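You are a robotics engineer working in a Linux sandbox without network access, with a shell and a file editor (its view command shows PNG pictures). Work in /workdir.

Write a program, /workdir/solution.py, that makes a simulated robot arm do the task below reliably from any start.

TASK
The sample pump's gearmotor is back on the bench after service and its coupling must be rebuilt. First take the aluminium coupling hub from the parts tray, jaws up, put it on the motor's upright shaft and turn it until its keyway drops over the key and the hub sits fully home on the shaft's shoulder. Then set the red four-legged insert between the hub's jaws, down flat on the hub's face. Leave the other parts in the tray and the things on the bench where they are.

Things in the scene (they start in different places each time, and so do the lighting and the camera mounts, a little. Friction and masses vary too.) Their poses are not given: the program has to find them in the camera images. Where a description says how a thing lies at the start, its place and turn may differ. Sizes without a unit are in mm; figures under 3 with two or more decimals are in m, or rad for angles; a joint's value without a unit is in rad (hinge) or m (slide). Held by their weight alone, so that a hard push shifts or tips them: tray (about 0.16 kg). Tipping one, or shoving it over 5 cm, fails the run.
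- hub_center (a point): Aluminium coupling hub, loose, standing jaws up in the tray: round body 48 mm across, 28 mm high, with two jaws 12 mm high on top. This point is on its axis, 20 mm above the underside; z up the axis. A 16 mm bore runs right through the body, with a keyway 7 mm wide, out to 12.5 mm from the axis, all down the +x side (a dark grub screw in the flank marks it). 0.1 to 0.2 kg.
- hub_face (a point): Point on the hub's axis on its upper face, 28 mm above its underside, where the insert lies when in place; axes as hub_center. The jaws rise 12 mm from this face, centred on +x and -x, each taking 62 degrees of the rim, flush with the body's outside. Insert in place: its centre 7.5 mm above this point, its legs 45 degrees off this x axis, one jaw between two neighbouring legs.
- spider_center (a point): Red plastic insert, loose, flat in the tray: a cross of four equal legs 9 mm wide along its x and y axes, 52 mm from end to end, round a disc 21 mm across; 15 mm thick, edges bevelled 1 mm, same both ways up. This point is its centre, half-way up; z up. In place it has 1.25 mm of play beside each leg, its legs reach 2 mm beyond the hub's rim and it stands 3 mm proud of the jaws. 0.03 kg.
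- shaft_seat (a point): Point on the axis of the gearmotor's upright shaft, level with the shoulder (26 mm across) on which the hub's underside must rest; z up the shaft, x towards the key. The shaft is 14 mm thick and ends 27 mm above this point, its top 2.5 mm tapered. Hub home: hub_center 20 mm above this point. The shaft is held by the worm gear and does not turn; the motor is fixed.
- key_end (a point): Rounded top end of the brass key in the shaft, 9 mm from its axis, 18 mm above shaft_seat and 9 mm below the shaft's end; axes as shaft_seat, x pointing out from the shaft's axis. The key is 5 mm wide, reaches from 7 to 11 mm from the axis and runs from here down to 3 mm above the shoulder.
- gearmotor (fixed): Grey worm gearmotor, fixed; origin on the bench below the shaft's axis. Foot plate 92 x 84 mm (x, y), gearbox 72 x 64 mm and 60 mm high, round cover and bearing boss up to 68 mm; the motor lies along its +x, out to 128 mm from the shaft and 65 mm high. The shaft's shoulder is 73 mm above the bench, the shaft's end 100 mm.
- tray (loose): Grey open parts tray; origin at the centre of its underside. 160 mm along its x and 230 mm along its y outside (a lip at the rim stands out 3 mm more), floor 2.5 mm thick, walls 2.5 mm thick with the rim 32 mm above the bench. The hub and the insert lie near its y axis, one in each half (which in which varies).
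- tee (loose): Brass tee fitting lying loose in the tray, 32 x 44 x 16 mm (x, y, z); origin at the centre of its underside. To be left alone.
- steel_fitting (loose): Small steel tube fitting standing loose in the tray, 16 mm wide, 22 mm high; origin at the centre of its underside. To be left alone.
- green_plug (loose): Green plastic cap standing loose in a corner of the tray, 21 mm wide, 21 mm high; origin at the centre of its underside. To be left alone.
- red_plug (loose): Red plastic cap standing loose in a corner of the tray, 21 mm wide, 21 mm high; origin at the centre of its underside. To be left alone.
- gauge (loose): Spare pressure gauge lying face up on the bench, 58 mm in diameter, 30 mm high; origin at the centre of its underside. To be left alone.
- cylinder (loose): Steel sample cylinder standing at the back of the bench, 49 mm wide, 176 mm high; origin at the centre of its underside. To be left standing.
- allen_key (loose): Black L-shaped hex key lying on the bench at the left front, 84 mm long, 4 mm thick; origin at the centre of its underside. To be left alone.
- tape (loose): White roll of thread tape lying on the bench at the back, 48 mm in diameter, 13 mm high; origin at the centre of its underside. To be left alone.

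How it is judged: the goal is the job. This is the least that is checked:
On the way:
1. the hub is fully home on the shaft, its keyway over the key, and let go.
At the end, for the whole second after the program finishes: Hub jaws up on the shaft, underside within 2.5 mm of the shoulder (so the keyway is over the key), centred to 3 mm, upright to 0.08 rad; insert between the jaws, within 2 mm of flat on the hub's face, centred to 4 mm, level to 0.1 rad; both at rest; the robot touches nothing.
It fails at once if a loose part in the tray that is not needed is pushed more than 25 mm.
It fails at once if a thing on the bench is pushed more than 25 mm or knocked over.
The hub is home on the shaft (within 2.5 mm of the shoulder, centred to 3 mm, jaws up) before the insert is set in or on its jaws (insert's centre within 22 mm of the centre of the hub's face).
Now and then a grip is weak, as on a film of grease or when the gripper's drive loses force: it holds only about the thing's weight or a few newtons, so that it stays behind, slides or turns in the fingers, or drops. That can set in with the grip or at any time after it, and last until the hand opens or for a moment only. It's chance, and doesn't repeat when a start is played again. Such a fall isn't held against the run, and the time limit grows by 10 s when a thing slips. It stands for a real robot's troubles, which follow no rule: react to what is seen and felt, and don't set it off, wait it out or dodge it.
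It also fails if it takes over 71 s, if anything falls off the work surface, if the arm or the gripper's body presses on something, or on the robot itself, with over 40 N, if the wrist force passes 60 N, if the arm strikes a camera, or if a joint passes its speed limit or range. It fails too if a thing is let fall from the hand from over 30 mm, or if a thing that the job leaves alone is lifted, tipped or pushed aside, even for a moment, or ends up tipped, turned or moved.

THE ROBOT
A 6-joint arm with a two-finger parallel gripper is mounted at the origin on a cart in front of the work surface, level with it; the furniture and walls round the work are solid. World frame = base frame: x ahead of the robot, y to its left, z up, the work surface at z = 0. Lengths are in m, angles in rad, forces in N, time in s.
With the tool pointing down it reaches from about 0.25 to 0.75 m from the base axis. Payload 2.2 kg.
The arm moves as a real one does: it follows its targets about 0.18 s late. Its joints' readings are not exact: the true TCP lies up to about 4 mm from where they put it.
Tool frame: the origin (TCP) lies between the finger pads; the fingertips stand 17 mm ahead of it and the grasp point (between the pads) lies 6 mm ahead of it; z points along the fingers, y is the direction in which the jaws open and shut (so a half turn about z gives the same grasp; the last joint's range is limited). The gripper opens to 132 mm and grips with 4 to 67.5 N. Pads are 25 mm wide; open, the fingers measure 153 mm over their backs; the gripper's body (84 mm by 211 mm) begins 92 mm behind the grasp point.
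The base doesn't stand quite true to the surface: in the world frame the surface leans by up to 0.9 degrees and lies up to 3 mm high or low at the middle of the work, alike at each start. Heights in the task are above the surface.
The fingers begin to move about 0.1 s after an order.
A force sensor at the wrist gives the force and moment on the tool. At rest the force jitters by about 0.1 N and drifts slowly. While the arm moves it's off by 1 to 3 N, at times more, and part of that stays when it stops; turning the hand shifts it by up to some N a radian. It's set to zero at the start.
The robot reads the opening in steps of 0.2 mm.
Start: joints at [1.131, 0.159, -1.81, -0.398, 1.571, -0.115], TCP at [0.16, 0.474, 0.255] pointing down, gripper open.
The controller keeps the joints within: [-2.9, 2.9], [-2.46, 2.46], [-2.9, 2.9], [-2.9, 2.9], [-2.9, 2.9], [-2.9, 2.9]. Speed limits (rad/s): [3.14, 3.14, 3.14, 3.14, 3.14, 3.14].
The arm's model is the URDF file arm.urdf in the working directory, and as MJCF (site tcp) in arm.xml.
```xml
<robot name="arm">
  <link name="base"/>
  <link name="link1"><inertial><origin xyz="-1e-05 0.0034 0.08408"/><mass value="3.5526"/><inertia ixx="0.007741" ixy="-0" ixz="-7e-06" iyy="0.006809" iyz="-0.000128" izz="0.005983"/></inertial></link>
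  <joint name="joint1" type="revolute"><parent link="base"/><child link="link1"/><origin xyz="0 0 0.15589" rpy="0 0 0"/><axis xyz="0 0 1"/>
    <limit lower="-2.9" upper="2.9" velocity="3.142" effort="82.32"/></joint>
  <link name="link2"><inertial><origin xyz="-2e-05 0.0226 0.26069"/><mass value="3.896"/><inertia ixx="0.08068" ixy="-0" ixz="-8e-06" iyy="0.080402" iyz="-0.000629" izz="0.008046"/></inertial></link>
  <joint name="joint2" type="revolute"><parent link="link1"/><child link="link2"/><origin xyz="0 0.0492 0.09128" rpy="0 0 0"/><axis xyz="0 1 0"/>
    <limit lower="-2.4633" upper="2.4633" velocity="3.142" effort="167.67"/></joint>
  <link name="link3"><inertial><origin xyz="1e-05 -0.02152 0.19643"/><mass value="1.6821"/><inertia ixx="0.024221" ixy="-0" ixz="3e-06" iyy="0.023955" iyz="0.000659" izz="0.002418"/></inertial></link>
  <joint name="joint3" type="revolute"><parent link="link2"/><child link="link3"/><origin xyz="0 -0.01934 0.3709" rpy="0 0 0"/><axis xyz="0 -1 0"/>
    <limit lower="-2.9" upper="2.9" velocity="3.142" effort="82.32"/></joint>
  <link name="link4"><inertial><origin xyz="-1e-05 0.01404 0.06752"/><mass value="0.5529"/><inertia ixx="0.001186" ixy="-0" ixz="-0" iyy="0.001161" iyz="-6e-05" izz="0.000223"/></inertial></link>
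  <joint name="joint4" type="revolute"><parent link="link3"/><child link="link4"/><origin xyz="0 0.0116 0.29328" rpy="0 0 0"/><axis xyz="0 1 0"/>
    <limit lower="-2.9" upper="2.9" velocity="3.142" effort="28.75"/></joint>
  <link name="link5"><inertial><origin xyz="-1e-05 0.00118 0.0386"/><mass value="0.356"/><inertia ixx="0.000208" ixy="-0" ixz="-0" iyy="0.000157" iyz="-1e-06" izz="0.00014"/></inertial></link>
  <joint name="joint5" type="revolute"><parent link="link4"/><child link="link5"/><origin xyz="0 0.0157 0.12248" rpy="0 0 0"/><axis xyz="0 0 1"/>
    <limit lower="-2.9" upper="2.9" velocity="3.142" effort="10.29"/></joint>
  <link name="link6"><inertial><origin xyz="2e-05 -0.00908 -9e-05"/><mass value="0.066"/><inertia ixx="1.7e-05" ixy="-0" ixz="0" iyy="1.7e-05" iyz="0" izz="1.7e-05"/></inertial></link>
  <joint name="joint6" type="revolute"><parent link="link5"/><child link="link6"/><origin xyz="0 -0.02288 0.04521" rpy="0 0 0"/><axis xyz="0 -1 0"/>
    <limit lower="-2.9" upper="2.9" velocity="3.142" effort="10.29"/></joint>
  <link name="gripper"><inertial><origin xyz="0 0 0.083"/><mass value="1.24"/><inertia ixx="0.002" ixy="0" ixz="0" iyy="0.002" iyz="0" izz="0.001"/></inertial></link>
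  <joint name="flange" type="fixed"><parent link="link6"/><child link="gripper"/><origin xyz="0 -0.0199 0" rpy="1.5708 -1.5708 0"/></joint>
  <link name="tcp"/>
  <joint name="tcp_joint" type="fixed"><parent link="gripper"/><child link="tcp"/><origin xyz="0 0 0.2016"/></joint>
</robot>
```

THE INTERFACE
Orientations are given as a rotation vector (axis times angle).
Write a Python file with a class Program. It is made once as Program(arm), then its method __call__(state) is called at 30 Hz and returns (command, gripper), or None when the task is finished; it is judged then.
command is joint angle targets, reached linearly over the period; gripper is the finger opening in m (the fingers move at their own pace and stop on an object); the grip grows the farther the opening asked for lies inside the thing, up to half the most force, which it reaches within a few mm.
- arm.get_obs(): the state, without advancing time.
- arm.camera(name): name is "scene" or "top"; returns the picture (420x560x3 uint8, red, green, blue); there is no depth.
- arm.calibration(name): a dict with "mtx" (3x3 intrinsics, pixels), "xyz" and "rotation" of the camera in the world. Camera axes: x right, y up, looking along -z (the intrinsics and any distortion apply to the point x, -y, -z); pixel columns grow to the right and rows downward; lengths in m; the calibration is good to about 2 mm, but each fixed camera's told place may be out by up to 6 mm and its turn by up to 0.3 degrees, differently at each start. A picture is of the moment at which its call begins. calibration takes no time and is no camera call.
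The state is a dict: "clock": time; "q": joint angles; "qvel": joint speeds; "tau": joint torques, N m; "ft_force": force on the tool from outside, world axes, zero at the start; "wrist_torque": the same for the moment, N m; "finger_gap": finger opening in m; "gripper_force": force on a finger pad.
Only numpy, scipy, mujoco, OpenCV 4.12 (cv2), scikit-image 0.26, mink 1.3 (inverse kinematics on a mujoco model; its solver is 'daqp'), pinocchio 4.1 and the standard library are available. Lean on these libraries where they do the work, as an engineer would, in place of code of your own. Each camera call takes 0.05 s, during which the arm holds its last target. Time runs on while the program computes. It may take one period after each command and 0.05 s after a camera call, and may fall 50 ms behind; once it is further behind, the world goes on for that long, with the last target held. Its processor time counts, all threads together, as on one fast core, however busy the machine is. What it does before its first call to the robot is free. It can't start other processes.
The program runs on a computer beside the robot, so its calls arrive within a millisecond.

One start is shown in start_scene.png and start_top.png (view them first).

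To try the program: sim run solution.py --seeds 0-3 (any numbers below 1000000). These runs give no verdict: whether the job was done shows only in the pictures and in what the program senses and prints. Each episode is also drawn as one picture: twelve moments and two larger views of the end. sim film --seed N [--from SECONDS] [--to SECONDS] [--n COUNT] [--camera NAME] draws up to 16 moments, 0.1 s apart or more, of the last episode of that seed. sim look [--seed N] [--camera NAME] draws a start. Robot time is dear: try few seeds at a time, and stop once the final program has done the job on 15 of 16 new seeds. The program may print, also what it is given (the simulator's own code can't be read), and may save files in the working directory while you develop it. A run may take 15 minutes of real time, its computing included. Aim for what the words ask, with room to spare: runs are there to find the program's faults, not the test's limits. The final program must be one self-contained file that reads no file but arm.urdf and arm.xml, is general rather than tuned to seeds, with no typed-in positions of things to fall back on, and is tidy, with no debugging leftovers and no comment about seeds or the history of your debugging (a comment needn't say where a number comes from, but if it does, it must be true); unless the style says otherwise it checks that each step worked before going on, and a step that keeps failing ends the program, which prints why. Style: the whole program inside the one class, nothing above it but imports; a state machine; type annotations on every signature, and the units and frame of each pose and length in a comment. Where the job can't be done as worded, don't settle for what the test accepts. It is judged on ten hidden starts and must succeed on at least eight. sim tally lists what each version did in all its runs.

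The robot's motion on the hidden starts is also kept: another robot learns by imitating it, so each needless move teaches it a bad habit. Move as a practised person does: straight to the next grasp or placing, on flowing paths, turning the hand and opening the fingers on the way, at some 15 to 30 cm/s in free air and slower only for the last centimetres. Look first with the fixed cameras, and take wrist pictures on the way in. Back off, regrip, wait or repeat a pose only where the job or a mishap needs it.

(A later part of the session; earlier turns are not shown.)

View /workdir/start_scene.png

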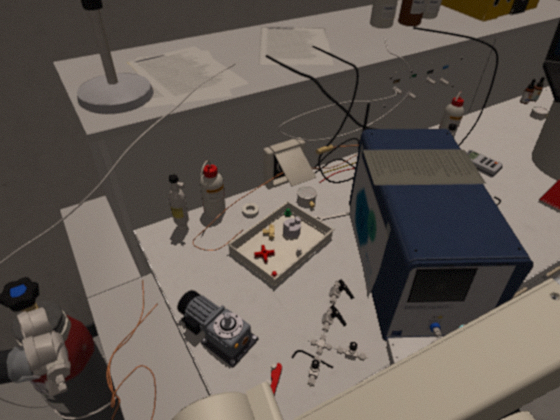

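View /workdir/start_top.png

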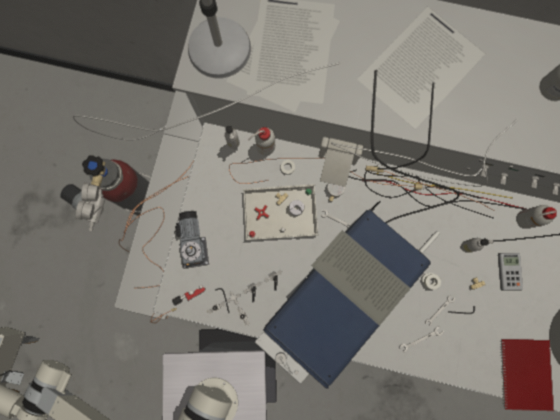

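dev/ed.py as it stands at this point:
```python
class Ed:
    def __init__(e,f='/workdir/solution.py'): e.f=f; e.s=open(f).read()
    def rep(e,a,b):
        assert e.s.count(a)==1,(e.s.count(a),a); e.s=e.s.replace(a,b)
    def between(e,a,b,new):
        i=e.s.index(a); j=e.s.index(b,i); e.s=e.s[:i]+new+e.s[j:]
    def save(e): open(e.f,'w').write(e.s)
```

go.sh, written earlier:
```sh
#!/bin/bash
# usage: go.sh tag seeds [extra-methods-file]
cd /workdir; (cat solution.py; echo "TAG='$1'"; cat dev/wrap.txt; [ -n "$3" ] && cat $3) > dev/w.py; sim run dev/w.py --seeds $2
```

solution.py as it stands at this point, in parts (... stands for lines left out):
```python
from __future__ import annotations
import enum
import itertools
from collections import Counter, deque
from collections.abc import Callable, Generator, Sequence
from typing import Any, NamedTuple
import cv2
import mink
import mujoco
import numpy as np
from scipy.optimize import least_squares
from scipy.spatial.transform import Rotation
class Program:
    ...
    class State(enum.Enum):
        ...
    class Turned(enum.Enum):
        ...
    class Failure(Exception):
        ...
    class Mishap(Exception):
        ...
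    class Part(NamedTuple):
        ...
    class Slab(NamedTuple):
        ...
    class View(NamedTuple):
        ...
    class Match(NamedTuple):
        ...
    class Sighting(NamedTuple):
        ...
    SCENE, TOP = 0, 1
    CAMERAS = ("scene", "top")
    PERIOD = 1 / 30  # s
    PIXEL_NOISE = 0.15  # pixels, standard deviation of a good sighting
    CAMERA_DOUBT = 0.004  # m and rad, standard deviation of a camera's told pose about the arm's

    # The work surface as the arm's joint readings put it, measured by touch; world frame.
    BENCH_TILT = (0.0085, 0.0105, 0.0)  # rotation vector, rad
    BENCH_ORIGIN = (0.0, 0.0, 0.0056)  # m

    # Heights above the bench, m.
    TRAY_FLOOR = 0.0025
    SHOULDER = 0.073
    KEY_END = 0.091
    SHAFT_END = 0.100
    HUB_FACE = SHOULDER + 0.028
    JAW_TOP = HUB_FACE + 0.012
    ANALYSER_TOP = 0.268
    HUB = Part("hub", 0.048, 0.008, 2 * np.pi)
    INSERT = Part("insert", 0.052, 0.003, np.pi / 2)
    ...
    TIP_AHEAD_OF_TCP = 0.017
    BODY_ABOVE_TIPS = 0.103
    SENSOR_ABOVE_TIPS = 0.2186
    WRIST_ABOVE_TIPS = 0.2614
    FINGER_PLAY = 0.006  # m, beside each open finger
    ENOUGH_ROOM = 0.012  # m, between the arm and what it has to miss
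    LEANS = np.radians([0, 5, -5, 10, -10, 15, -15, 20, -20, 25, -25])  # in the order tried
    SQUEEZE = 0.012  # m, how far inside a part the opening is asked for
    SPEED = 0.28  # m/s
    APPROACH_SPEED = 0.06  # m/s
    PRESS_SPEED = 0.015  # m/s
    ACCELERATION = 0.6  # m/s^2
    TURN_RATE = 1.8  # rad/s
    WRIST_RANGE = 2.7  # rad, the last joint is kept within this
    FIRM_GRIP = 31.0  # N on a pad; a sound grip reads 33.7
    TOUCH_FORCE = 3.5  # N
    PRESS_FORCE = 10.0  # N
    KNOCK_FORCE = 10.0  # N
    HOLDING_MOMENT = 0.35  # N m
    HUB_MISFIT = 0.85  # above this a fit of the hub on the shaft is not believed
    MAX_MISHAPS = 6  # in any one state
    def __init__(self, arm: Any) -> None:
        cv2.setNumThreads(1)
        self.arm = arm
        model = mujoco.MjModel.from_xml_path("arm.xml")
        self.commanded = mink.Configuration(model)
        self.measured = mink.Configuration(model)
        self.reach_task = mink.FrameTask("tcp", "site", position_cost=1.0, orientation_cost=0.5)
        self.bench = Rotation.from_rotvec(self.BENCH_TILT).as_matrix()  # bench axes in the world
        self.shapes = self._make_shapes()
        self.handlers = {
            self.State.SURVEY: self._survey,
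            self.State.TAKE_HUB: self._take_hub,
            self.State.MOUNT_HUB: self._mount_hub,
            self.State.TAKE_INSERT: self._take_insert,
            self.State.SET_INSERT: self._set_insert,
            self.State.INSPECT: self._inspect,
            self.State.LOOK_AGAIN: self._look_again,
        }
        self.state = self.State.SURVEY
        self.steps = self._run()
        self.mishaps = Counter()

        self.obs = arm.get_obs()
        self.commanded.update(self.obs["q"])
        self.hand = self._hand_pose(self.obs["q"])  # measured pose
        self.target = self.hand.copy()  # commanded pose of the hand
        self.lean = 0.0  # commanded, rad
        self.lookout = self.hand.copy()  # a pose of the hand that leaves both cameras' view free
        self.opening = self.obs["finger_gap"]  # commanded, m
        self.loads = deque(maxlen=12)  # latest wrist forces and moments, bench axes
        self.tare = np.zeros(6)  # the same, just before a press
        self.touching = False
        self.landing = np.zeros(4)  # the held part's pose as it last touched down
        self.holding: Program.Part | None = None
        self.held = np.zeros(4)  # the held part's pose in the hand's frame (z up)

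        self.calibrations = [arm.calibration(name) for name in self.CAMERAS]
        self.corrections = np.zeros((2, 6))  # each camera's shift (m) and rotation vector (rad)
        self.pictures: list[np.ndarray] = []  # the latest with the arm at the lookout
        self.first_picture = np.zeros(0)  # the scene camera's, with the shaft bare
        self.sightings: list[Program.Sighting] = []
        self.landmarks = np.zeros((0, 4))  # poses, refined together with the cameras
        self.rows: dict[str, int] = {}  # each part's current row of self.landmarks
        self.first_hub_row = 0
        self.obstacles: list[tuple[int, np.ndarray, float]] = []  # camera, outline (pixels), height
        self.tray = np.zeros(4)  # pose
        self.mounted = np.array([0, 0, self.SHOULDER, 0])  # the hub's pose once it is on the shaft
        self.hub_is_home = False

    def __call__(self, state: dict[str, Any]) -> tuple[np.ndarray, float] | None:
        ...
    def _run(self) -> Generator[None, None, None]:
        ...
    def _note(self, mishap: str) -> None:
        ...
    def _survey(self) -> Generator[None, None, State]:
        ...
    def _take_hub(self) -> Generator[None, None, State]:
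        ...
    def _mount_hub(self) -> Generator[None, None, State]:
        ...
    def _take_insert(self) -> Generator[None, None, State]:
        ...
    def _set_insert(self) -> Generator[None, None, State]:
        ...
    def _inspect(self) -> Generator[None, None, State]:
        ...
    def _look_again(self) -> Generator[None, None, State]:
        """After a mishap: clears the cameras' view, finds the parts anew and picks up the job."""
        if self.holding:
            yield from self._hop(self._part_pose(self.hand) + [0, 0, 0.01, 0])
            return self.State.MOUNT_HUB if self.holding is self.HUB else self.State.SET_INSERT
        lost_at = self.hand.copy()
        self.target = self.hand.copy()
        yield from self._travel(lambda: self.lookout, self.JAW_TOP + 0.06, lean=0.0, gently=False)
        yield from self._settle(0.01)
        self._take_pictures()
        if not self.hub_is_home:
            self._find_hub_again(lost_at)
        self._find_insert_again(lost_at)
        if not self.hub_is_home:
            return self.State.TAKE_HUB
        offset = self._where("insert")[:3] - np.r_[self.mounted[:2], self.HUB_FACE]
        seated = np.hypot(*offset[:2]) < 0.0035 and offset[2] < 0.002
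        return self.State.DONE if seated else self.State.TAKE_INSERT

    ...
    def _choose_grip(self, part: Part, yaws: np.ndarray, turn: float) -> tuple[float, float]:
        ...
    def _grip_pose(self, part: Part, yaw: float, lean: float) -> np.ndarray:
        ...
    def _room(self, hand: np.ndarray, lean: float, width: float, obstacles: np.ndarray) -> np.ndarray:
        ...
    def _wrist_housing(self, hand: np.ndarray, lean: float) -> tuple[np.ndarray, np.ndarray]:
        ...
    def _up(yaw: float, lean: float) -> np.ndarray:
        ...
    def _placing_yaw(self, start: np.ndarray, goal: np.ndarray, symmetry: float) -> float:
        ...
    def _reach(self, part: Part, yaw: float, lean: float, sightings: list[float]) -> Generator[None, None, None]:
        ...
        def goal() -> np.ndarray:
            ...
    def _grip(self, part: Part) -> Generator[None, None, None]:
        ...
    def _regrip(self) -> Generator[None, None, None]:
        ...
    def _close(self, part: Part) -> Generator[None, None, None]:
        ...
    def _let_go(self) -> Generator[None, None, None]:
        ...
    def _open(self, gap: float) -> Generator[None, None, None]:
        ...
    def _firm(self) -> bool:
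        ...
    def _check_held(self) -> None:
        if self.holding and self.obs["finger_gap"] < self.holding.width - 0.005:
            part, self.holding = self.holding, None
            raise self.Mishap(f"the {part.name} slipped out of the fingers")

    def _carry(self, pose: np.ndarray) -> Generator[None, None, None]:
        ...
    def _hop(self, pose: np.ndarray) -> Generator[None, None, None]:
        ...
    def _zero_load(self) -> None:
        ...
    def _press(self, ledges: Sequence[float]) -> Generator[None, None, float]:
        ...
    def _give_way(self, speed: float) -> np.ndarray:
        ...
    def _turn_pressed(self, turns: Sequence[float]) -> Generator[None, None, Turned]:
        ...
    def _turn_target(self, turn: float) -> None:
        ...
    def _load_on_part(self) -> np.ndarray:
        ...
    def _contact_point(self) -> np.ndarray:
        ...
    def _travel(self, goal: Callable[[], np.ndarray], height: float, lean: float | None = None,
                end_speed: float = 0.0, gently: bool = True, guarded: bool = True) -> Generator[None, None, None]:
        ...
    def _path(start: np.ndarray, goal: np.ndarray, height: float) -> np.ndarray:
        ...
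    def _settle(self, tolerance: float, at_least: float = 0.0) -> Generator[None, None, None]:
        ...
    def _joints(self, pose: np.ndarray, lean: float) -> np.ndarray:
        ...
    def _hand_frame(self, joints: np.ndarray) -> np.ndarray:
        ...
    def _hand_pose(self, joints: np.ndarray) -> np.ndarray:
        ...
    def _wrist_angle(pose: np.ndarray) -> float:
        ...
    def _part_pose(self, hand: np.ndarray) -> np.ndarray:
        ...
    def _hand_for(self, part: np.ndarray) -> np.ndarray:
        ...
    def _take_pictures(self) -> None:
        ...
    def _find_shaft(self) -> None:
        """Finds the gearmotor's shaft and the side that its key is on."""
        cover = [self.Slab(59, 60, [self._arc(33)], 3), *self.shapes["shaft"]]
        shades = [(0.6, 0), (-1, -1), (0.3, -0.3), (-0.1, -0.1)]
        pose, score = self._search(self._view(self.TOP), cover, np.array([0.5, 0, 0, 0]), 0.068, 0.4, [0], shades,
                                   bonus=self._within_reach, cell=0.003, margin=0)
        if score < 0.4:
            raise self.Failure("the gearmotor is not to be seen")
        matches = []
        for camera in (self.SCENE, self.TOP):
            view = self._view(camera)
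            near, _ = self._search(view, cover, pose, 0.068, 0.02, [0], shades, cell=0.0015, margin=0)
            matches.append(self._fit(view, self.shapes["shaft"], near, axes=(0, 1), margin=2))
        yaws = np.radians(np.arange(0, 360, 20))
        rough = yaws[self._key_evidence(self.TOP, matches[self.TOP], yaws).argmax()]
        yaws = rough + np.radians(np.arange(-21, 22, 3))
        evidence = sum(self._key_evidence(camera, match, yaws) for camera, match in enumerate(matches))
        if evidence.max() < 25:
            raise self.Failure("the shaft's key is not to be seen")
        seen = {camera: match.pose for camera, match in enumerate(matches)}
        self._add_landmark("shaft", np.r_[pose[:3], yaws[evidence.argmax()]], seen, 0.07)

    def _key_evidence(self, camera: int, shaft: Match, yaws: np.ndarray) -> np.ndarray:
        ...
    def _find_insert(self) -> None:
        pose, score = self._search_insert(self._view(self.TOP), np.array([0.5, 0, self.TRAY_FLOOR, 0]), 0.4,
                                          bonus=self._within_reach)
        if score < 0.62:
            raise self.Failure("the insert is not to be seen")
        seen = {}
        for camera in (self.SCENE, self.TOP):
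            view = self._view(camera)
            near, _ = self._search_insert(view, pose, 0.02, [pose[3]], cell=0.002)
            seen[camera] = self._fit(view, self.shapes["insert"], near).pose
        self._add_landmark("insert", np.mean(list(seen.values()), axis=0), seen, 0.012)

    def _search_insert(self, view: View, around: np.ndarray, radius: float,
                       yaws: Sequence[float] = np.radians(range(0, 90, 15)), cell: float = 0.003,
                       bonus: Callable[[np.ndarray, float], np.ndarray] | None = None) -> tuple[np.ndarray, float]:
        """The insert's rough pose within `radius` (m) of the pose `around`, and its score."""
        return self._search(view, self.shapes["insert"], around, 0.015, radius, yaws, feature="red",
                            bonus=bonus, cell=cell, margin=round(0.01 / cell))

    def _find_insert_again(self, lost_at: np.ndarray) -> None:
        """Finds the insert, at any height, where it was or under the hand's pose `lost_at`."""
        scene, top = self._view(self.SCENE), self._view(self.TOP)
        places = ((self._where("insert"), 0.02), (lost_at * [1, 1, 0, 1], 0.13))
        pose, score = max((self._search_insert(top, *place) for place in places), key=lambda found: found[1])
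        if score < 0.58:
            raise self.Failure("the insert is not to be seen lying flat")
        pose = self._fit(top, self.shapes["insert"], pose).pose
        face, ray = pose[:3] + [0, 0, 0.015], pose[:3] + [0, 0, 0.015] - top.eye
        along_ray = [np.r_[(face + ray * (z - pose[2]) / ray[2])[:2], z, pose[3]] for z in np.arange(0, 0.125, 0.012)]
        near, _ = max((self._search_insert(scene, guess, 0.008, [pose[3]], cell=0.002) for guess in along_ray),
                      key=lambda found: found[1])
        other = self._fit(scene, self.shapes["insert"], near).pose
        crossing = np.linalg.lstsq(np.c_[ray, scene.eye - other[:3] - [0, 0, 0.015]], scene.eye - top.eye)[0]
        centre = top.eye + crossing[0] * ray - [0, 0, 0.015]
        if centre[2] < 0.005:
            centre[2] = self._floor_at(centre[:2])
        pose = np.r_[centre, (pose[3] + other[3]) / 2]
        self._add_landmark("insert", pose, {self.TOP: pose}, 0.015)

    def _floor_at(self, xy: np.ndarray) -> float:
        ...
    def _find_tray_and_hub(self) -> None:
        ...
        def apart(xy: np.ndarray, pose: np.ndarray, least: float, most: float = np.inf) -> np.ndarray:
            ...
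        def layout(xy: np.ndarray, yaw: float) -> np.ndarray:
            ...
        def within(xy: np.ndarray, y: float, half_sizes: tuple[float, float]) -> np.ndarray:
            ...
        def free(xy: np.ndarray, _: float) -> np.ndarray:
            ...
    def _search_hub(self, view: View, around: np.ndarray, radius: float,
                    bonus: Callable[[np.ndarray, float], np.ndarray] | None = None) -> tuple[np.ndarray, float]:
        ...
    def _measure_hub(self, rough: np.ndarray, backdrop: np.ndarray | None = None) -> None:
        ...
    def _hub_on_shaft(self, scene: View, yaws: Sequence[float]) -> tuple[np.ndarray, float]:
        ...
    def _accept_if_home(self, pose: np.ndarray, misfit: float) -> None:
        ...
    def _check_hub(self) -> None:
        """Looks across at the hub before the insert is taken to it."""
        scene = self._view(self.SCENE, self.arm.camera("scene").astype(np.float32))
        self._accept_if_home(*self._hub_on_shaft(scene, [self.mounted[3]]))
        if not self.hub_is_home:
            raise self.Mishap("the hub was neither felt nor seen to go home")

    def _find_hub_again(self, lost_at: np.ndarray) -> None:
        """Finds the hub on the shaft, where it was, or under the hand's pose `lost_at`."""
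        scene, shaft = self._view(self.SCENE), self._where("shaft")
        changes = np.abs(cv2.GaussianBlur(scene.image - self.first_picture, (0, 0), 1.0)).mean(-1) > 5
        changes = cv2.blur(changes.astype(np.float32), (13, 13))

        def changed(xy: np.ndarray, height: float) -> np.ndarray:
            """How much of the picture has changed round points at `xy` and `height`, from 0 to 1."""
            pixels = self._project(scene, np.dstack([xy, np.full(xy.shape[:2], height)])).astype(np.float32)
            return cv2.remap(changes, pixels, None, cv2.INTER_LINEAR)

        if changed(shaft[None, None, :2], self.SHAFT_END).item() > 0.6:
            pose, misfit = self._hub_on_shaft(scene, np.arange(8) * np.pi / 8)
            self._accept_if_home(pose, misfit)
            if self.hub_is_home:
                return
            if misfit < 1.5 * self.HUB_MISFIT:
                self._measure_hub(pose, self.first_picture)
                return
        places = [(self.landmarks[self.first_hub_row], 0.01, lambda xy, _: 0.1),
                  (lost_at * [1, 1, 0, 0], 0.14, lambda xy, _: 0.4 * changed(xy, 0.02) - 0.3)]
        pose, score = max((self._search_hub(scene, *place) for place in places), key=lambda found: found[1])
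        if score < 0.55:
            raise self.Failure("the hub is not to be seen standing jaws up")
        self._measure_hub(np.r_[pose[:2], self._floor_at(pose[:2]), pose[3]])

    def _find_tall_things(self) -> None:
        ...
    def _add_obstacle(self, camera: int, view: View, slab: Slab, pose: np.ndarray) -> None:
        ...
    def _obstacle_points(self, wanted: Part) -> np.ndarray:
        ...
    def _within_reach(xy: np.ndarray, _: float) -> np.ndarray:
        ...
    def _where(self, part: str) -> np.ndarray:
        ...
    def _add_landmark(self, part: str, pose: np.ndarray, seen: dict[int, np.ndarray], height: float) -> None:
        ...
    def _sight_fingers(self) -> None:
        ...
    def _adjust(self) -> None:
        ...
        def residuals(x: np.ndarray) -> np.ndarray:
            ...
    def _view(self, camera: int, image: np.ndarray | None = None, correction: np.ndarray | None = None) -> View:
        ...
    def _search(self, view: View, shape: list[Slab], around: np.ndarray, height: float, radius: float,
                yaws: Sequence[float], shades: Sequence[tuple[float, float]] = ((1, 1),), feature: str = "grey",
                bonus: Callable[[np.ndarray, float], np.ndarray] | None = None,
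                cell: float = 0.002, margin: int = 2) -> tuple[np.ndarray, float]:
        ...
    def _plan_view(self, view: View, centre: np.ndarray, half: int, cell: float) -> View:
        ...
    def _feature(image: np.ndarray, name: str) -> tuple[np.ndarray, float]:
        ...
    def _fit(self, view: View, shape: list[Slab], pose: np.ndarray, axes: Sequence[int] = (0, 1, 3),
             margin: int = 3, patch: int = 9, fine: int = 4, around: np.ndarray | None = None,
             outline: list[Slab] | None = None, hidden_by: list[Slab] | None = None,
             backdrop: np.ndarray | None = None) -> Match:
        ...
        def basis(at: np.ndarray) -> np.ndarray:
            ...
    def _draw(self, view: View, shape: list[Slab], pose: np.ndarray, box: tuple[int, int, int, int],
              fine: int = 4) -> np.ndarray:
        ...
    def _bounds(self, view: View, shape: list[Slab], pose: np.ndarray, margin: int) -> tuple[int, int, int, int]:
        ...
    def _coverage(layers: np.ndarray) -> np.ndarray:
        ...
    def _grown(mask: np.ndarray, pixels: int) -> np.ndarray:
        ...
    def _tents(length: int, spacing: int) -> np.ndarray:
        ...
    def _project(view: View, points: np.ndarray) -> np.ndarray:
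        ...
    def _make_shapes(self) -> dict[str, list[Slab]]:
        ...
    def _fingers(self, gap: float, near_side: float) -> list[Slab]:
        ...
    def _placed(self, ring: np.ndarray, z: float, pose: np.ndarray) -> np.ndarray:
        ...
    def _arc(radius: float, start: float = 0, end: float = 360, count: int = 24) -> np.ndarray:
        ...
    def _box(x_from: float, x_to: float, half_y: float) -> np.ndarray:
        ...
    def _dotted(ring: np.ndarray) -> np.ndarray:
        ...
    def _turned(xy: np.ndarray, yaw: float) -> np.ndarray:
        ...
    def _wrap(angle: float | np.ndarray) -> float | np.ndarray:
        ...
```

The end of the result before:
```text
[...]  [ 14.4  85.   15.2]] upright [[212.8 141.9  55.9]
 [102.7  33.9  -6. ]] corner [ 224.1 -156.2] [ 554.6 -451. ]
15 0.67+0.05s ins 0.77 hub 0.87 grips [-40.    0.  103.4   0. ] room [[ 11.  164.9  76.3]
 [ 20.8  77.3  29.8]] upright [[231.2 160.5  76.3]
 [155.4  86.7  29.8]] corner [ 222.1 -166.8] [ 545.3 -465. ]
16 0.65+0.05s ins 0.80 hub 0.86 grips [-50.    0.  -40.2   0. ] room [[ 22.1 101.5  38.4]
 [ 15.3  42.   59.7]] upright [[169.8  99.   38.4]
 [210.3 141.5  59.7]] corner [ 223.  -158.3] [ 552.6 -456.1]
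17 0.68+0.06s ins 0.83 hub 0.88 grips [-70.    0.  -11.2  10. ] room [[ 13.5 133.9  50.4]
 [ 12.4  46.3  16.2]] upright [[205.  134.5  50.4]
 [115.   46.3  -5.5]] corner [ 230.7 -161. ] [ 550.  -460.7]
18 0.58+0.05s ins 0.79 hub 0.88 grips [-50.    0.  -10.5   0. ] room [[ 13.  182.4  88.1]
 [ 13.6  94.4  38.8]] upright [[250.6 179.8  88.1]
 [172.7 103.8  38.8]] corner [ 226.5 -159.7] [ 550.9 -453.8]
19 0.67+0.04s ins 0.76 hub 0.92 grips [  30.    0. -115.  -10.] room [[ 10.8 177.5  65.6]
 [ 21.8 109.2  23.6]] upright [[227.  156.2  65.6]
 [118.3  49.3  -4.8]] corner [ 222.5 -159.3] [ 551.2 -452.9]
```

```bash
cd /workdir && cat > /tmp/e.py <<'EOF'
import sys; sys.path.insert(0,'dev')
from ed import Ed
e=Ed()
e.rep("""        if self.holding and self.obs["finger_gap"] < self.holding.width - 0.005:""",
"""        if self.holding and self.obs["finger_gap"] < self.opening + 0.002:""")
e.rep("""        lost_at = self.hand.copy()
        self.target = self.hand.copy()
        yield from self._travel(lambda: self.lookout""","""        self.target = self.hand.copy()
        yield from self._travel(lambda: self.lookout""")
e.rep("self._find_hub_again(lost_at)","self._find_hub_again()")
e.rep("self._find_insert_again(lost_at)","self._find_insert_again()")
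e.between("    def _find_insert_again(","        if score < 0.58:",'''    def _find_insert_again(self) -> None:
        """Finds the insert, which may now lie at any height."""
        scene, top = self._view(self.SCENE), self._view(self.TOP)
        pose, score = self._search_insert(top, self.WORK_CENTRE + [0, 0, 0.04, 0], 0.4, bonus=self._within_reach)
''')
e.rep("""self._search(self._view(self.TOP), cover, np.array([0.5, 0, 0, 0]), 0.068""","""self._search(self._view(self.TOP), cover, self.WORK_CENTRE, 0.068""")
e.rep("""np.array([0.5, 0, self.TRAY_FLOOR, 0]), 0.4,""","""self.WORK_CENTRE + [0, 0, self.TRAY_FLOOR, 0], 0.4,""")
e.rep("""    # Heights above the bench, m.
""","""    WORK_CENTRE = np.array([0.5, 0, 0, 0])  # pose in the middle of the arm's reach, the centre of wide searches

    # Heights above the bench, m.
""")
e.rep('''    def _find_hub_again(self, lost_at: np.ndarray) -> None:
        """Finds the hub on the shaft, where it was, or under the hand's pose `lost_at`."""''',
'''    def _find_hub_again(self) -> None:
        """Finds the hub on the shaft, where it first stood, or where the picture has changed since."""''')
e.rep("""(lost_at * [1, 1, 0, 0], 0.14, lambda""","""(self.WORK_CENTRE, 0.4, lambda""")
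e.save()
EOF
python /tmp/e.py
cat > dev/f1.txt <<'EOF'
    n_mount=0
    def _mount_hub(s):
        s.n_mount+=1; shaft=s._where('shaft')
        if s.n_mount==1:   # leave the hub on the bench between tray and motor, go on empty
            a=s.tray[:2]; d=shaft[:2]-a; d/=np.hypot(*d); spot=a+d*0.175
            yield from s._travel(lambda:np.r_[spot,0.012,s.target[3]*0+s.g0[3]+0.6],0.09,guarded=False)
            yield from s._settle(0.001)
            s.opening=0.07
            for _ in range(15): yield
            h=s.holding; s.holding=None; up=s.target+[0,0,.11,0]
            yield from s._travel(lambda:up,up[2],gently=False)
            s.holding=h; s.opening=0.036; print('  left at',spot)
        if s.n_mount==2:   # leave it on the key
            yield from s._carry(np.r_[shaft[:2],s.SHAFT_END+0.005,shaft[3]+1.2])
            yield from s._press((s.SHAFT_END,s.KEY_END,s.SHOULDER))
            s.mounted=np.r_[s.landing[:2],s.SHOULDER,s._part_pose(s.hand)[3]]
            yield from s._let_go()
            return s.State.TAKE_INSERT
        return (yield from super()._mount_hub())
    def _grip(s,p):
        yield from super()._grip(p); s.g0=s.hand.copy()
    def _search_hub(s,*a,**k):
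        r=super()._search_hub(*a,**k); print('  hub search',r[0].round(3),round(r[1],2)); return r
EOF
dev/go.sh f 16 dev/f1.txt
```

```text
seed 16: stopped at 7.27 s: the force at the wrist passed 60 N (7.27 s, 0.6 s of it while the program computed)
  peaks (forces smoothed over 0.04 s; joint_speed as a share of its limit): {'wrist_N': 67.2, 'joint_speed': 0.28}
  printed:
    data/run_f_0.08365.pkl
      hub search [ 0.634 -0.248  0.002  0.785] 0.85
      grip hub [-50.   0.] [ 0.637 -0.246  0.002]
seed 16 drawn, picture: /workdir/pics/film_40_16.png
1 run
```

View /workdir/pics/film_40_16.png

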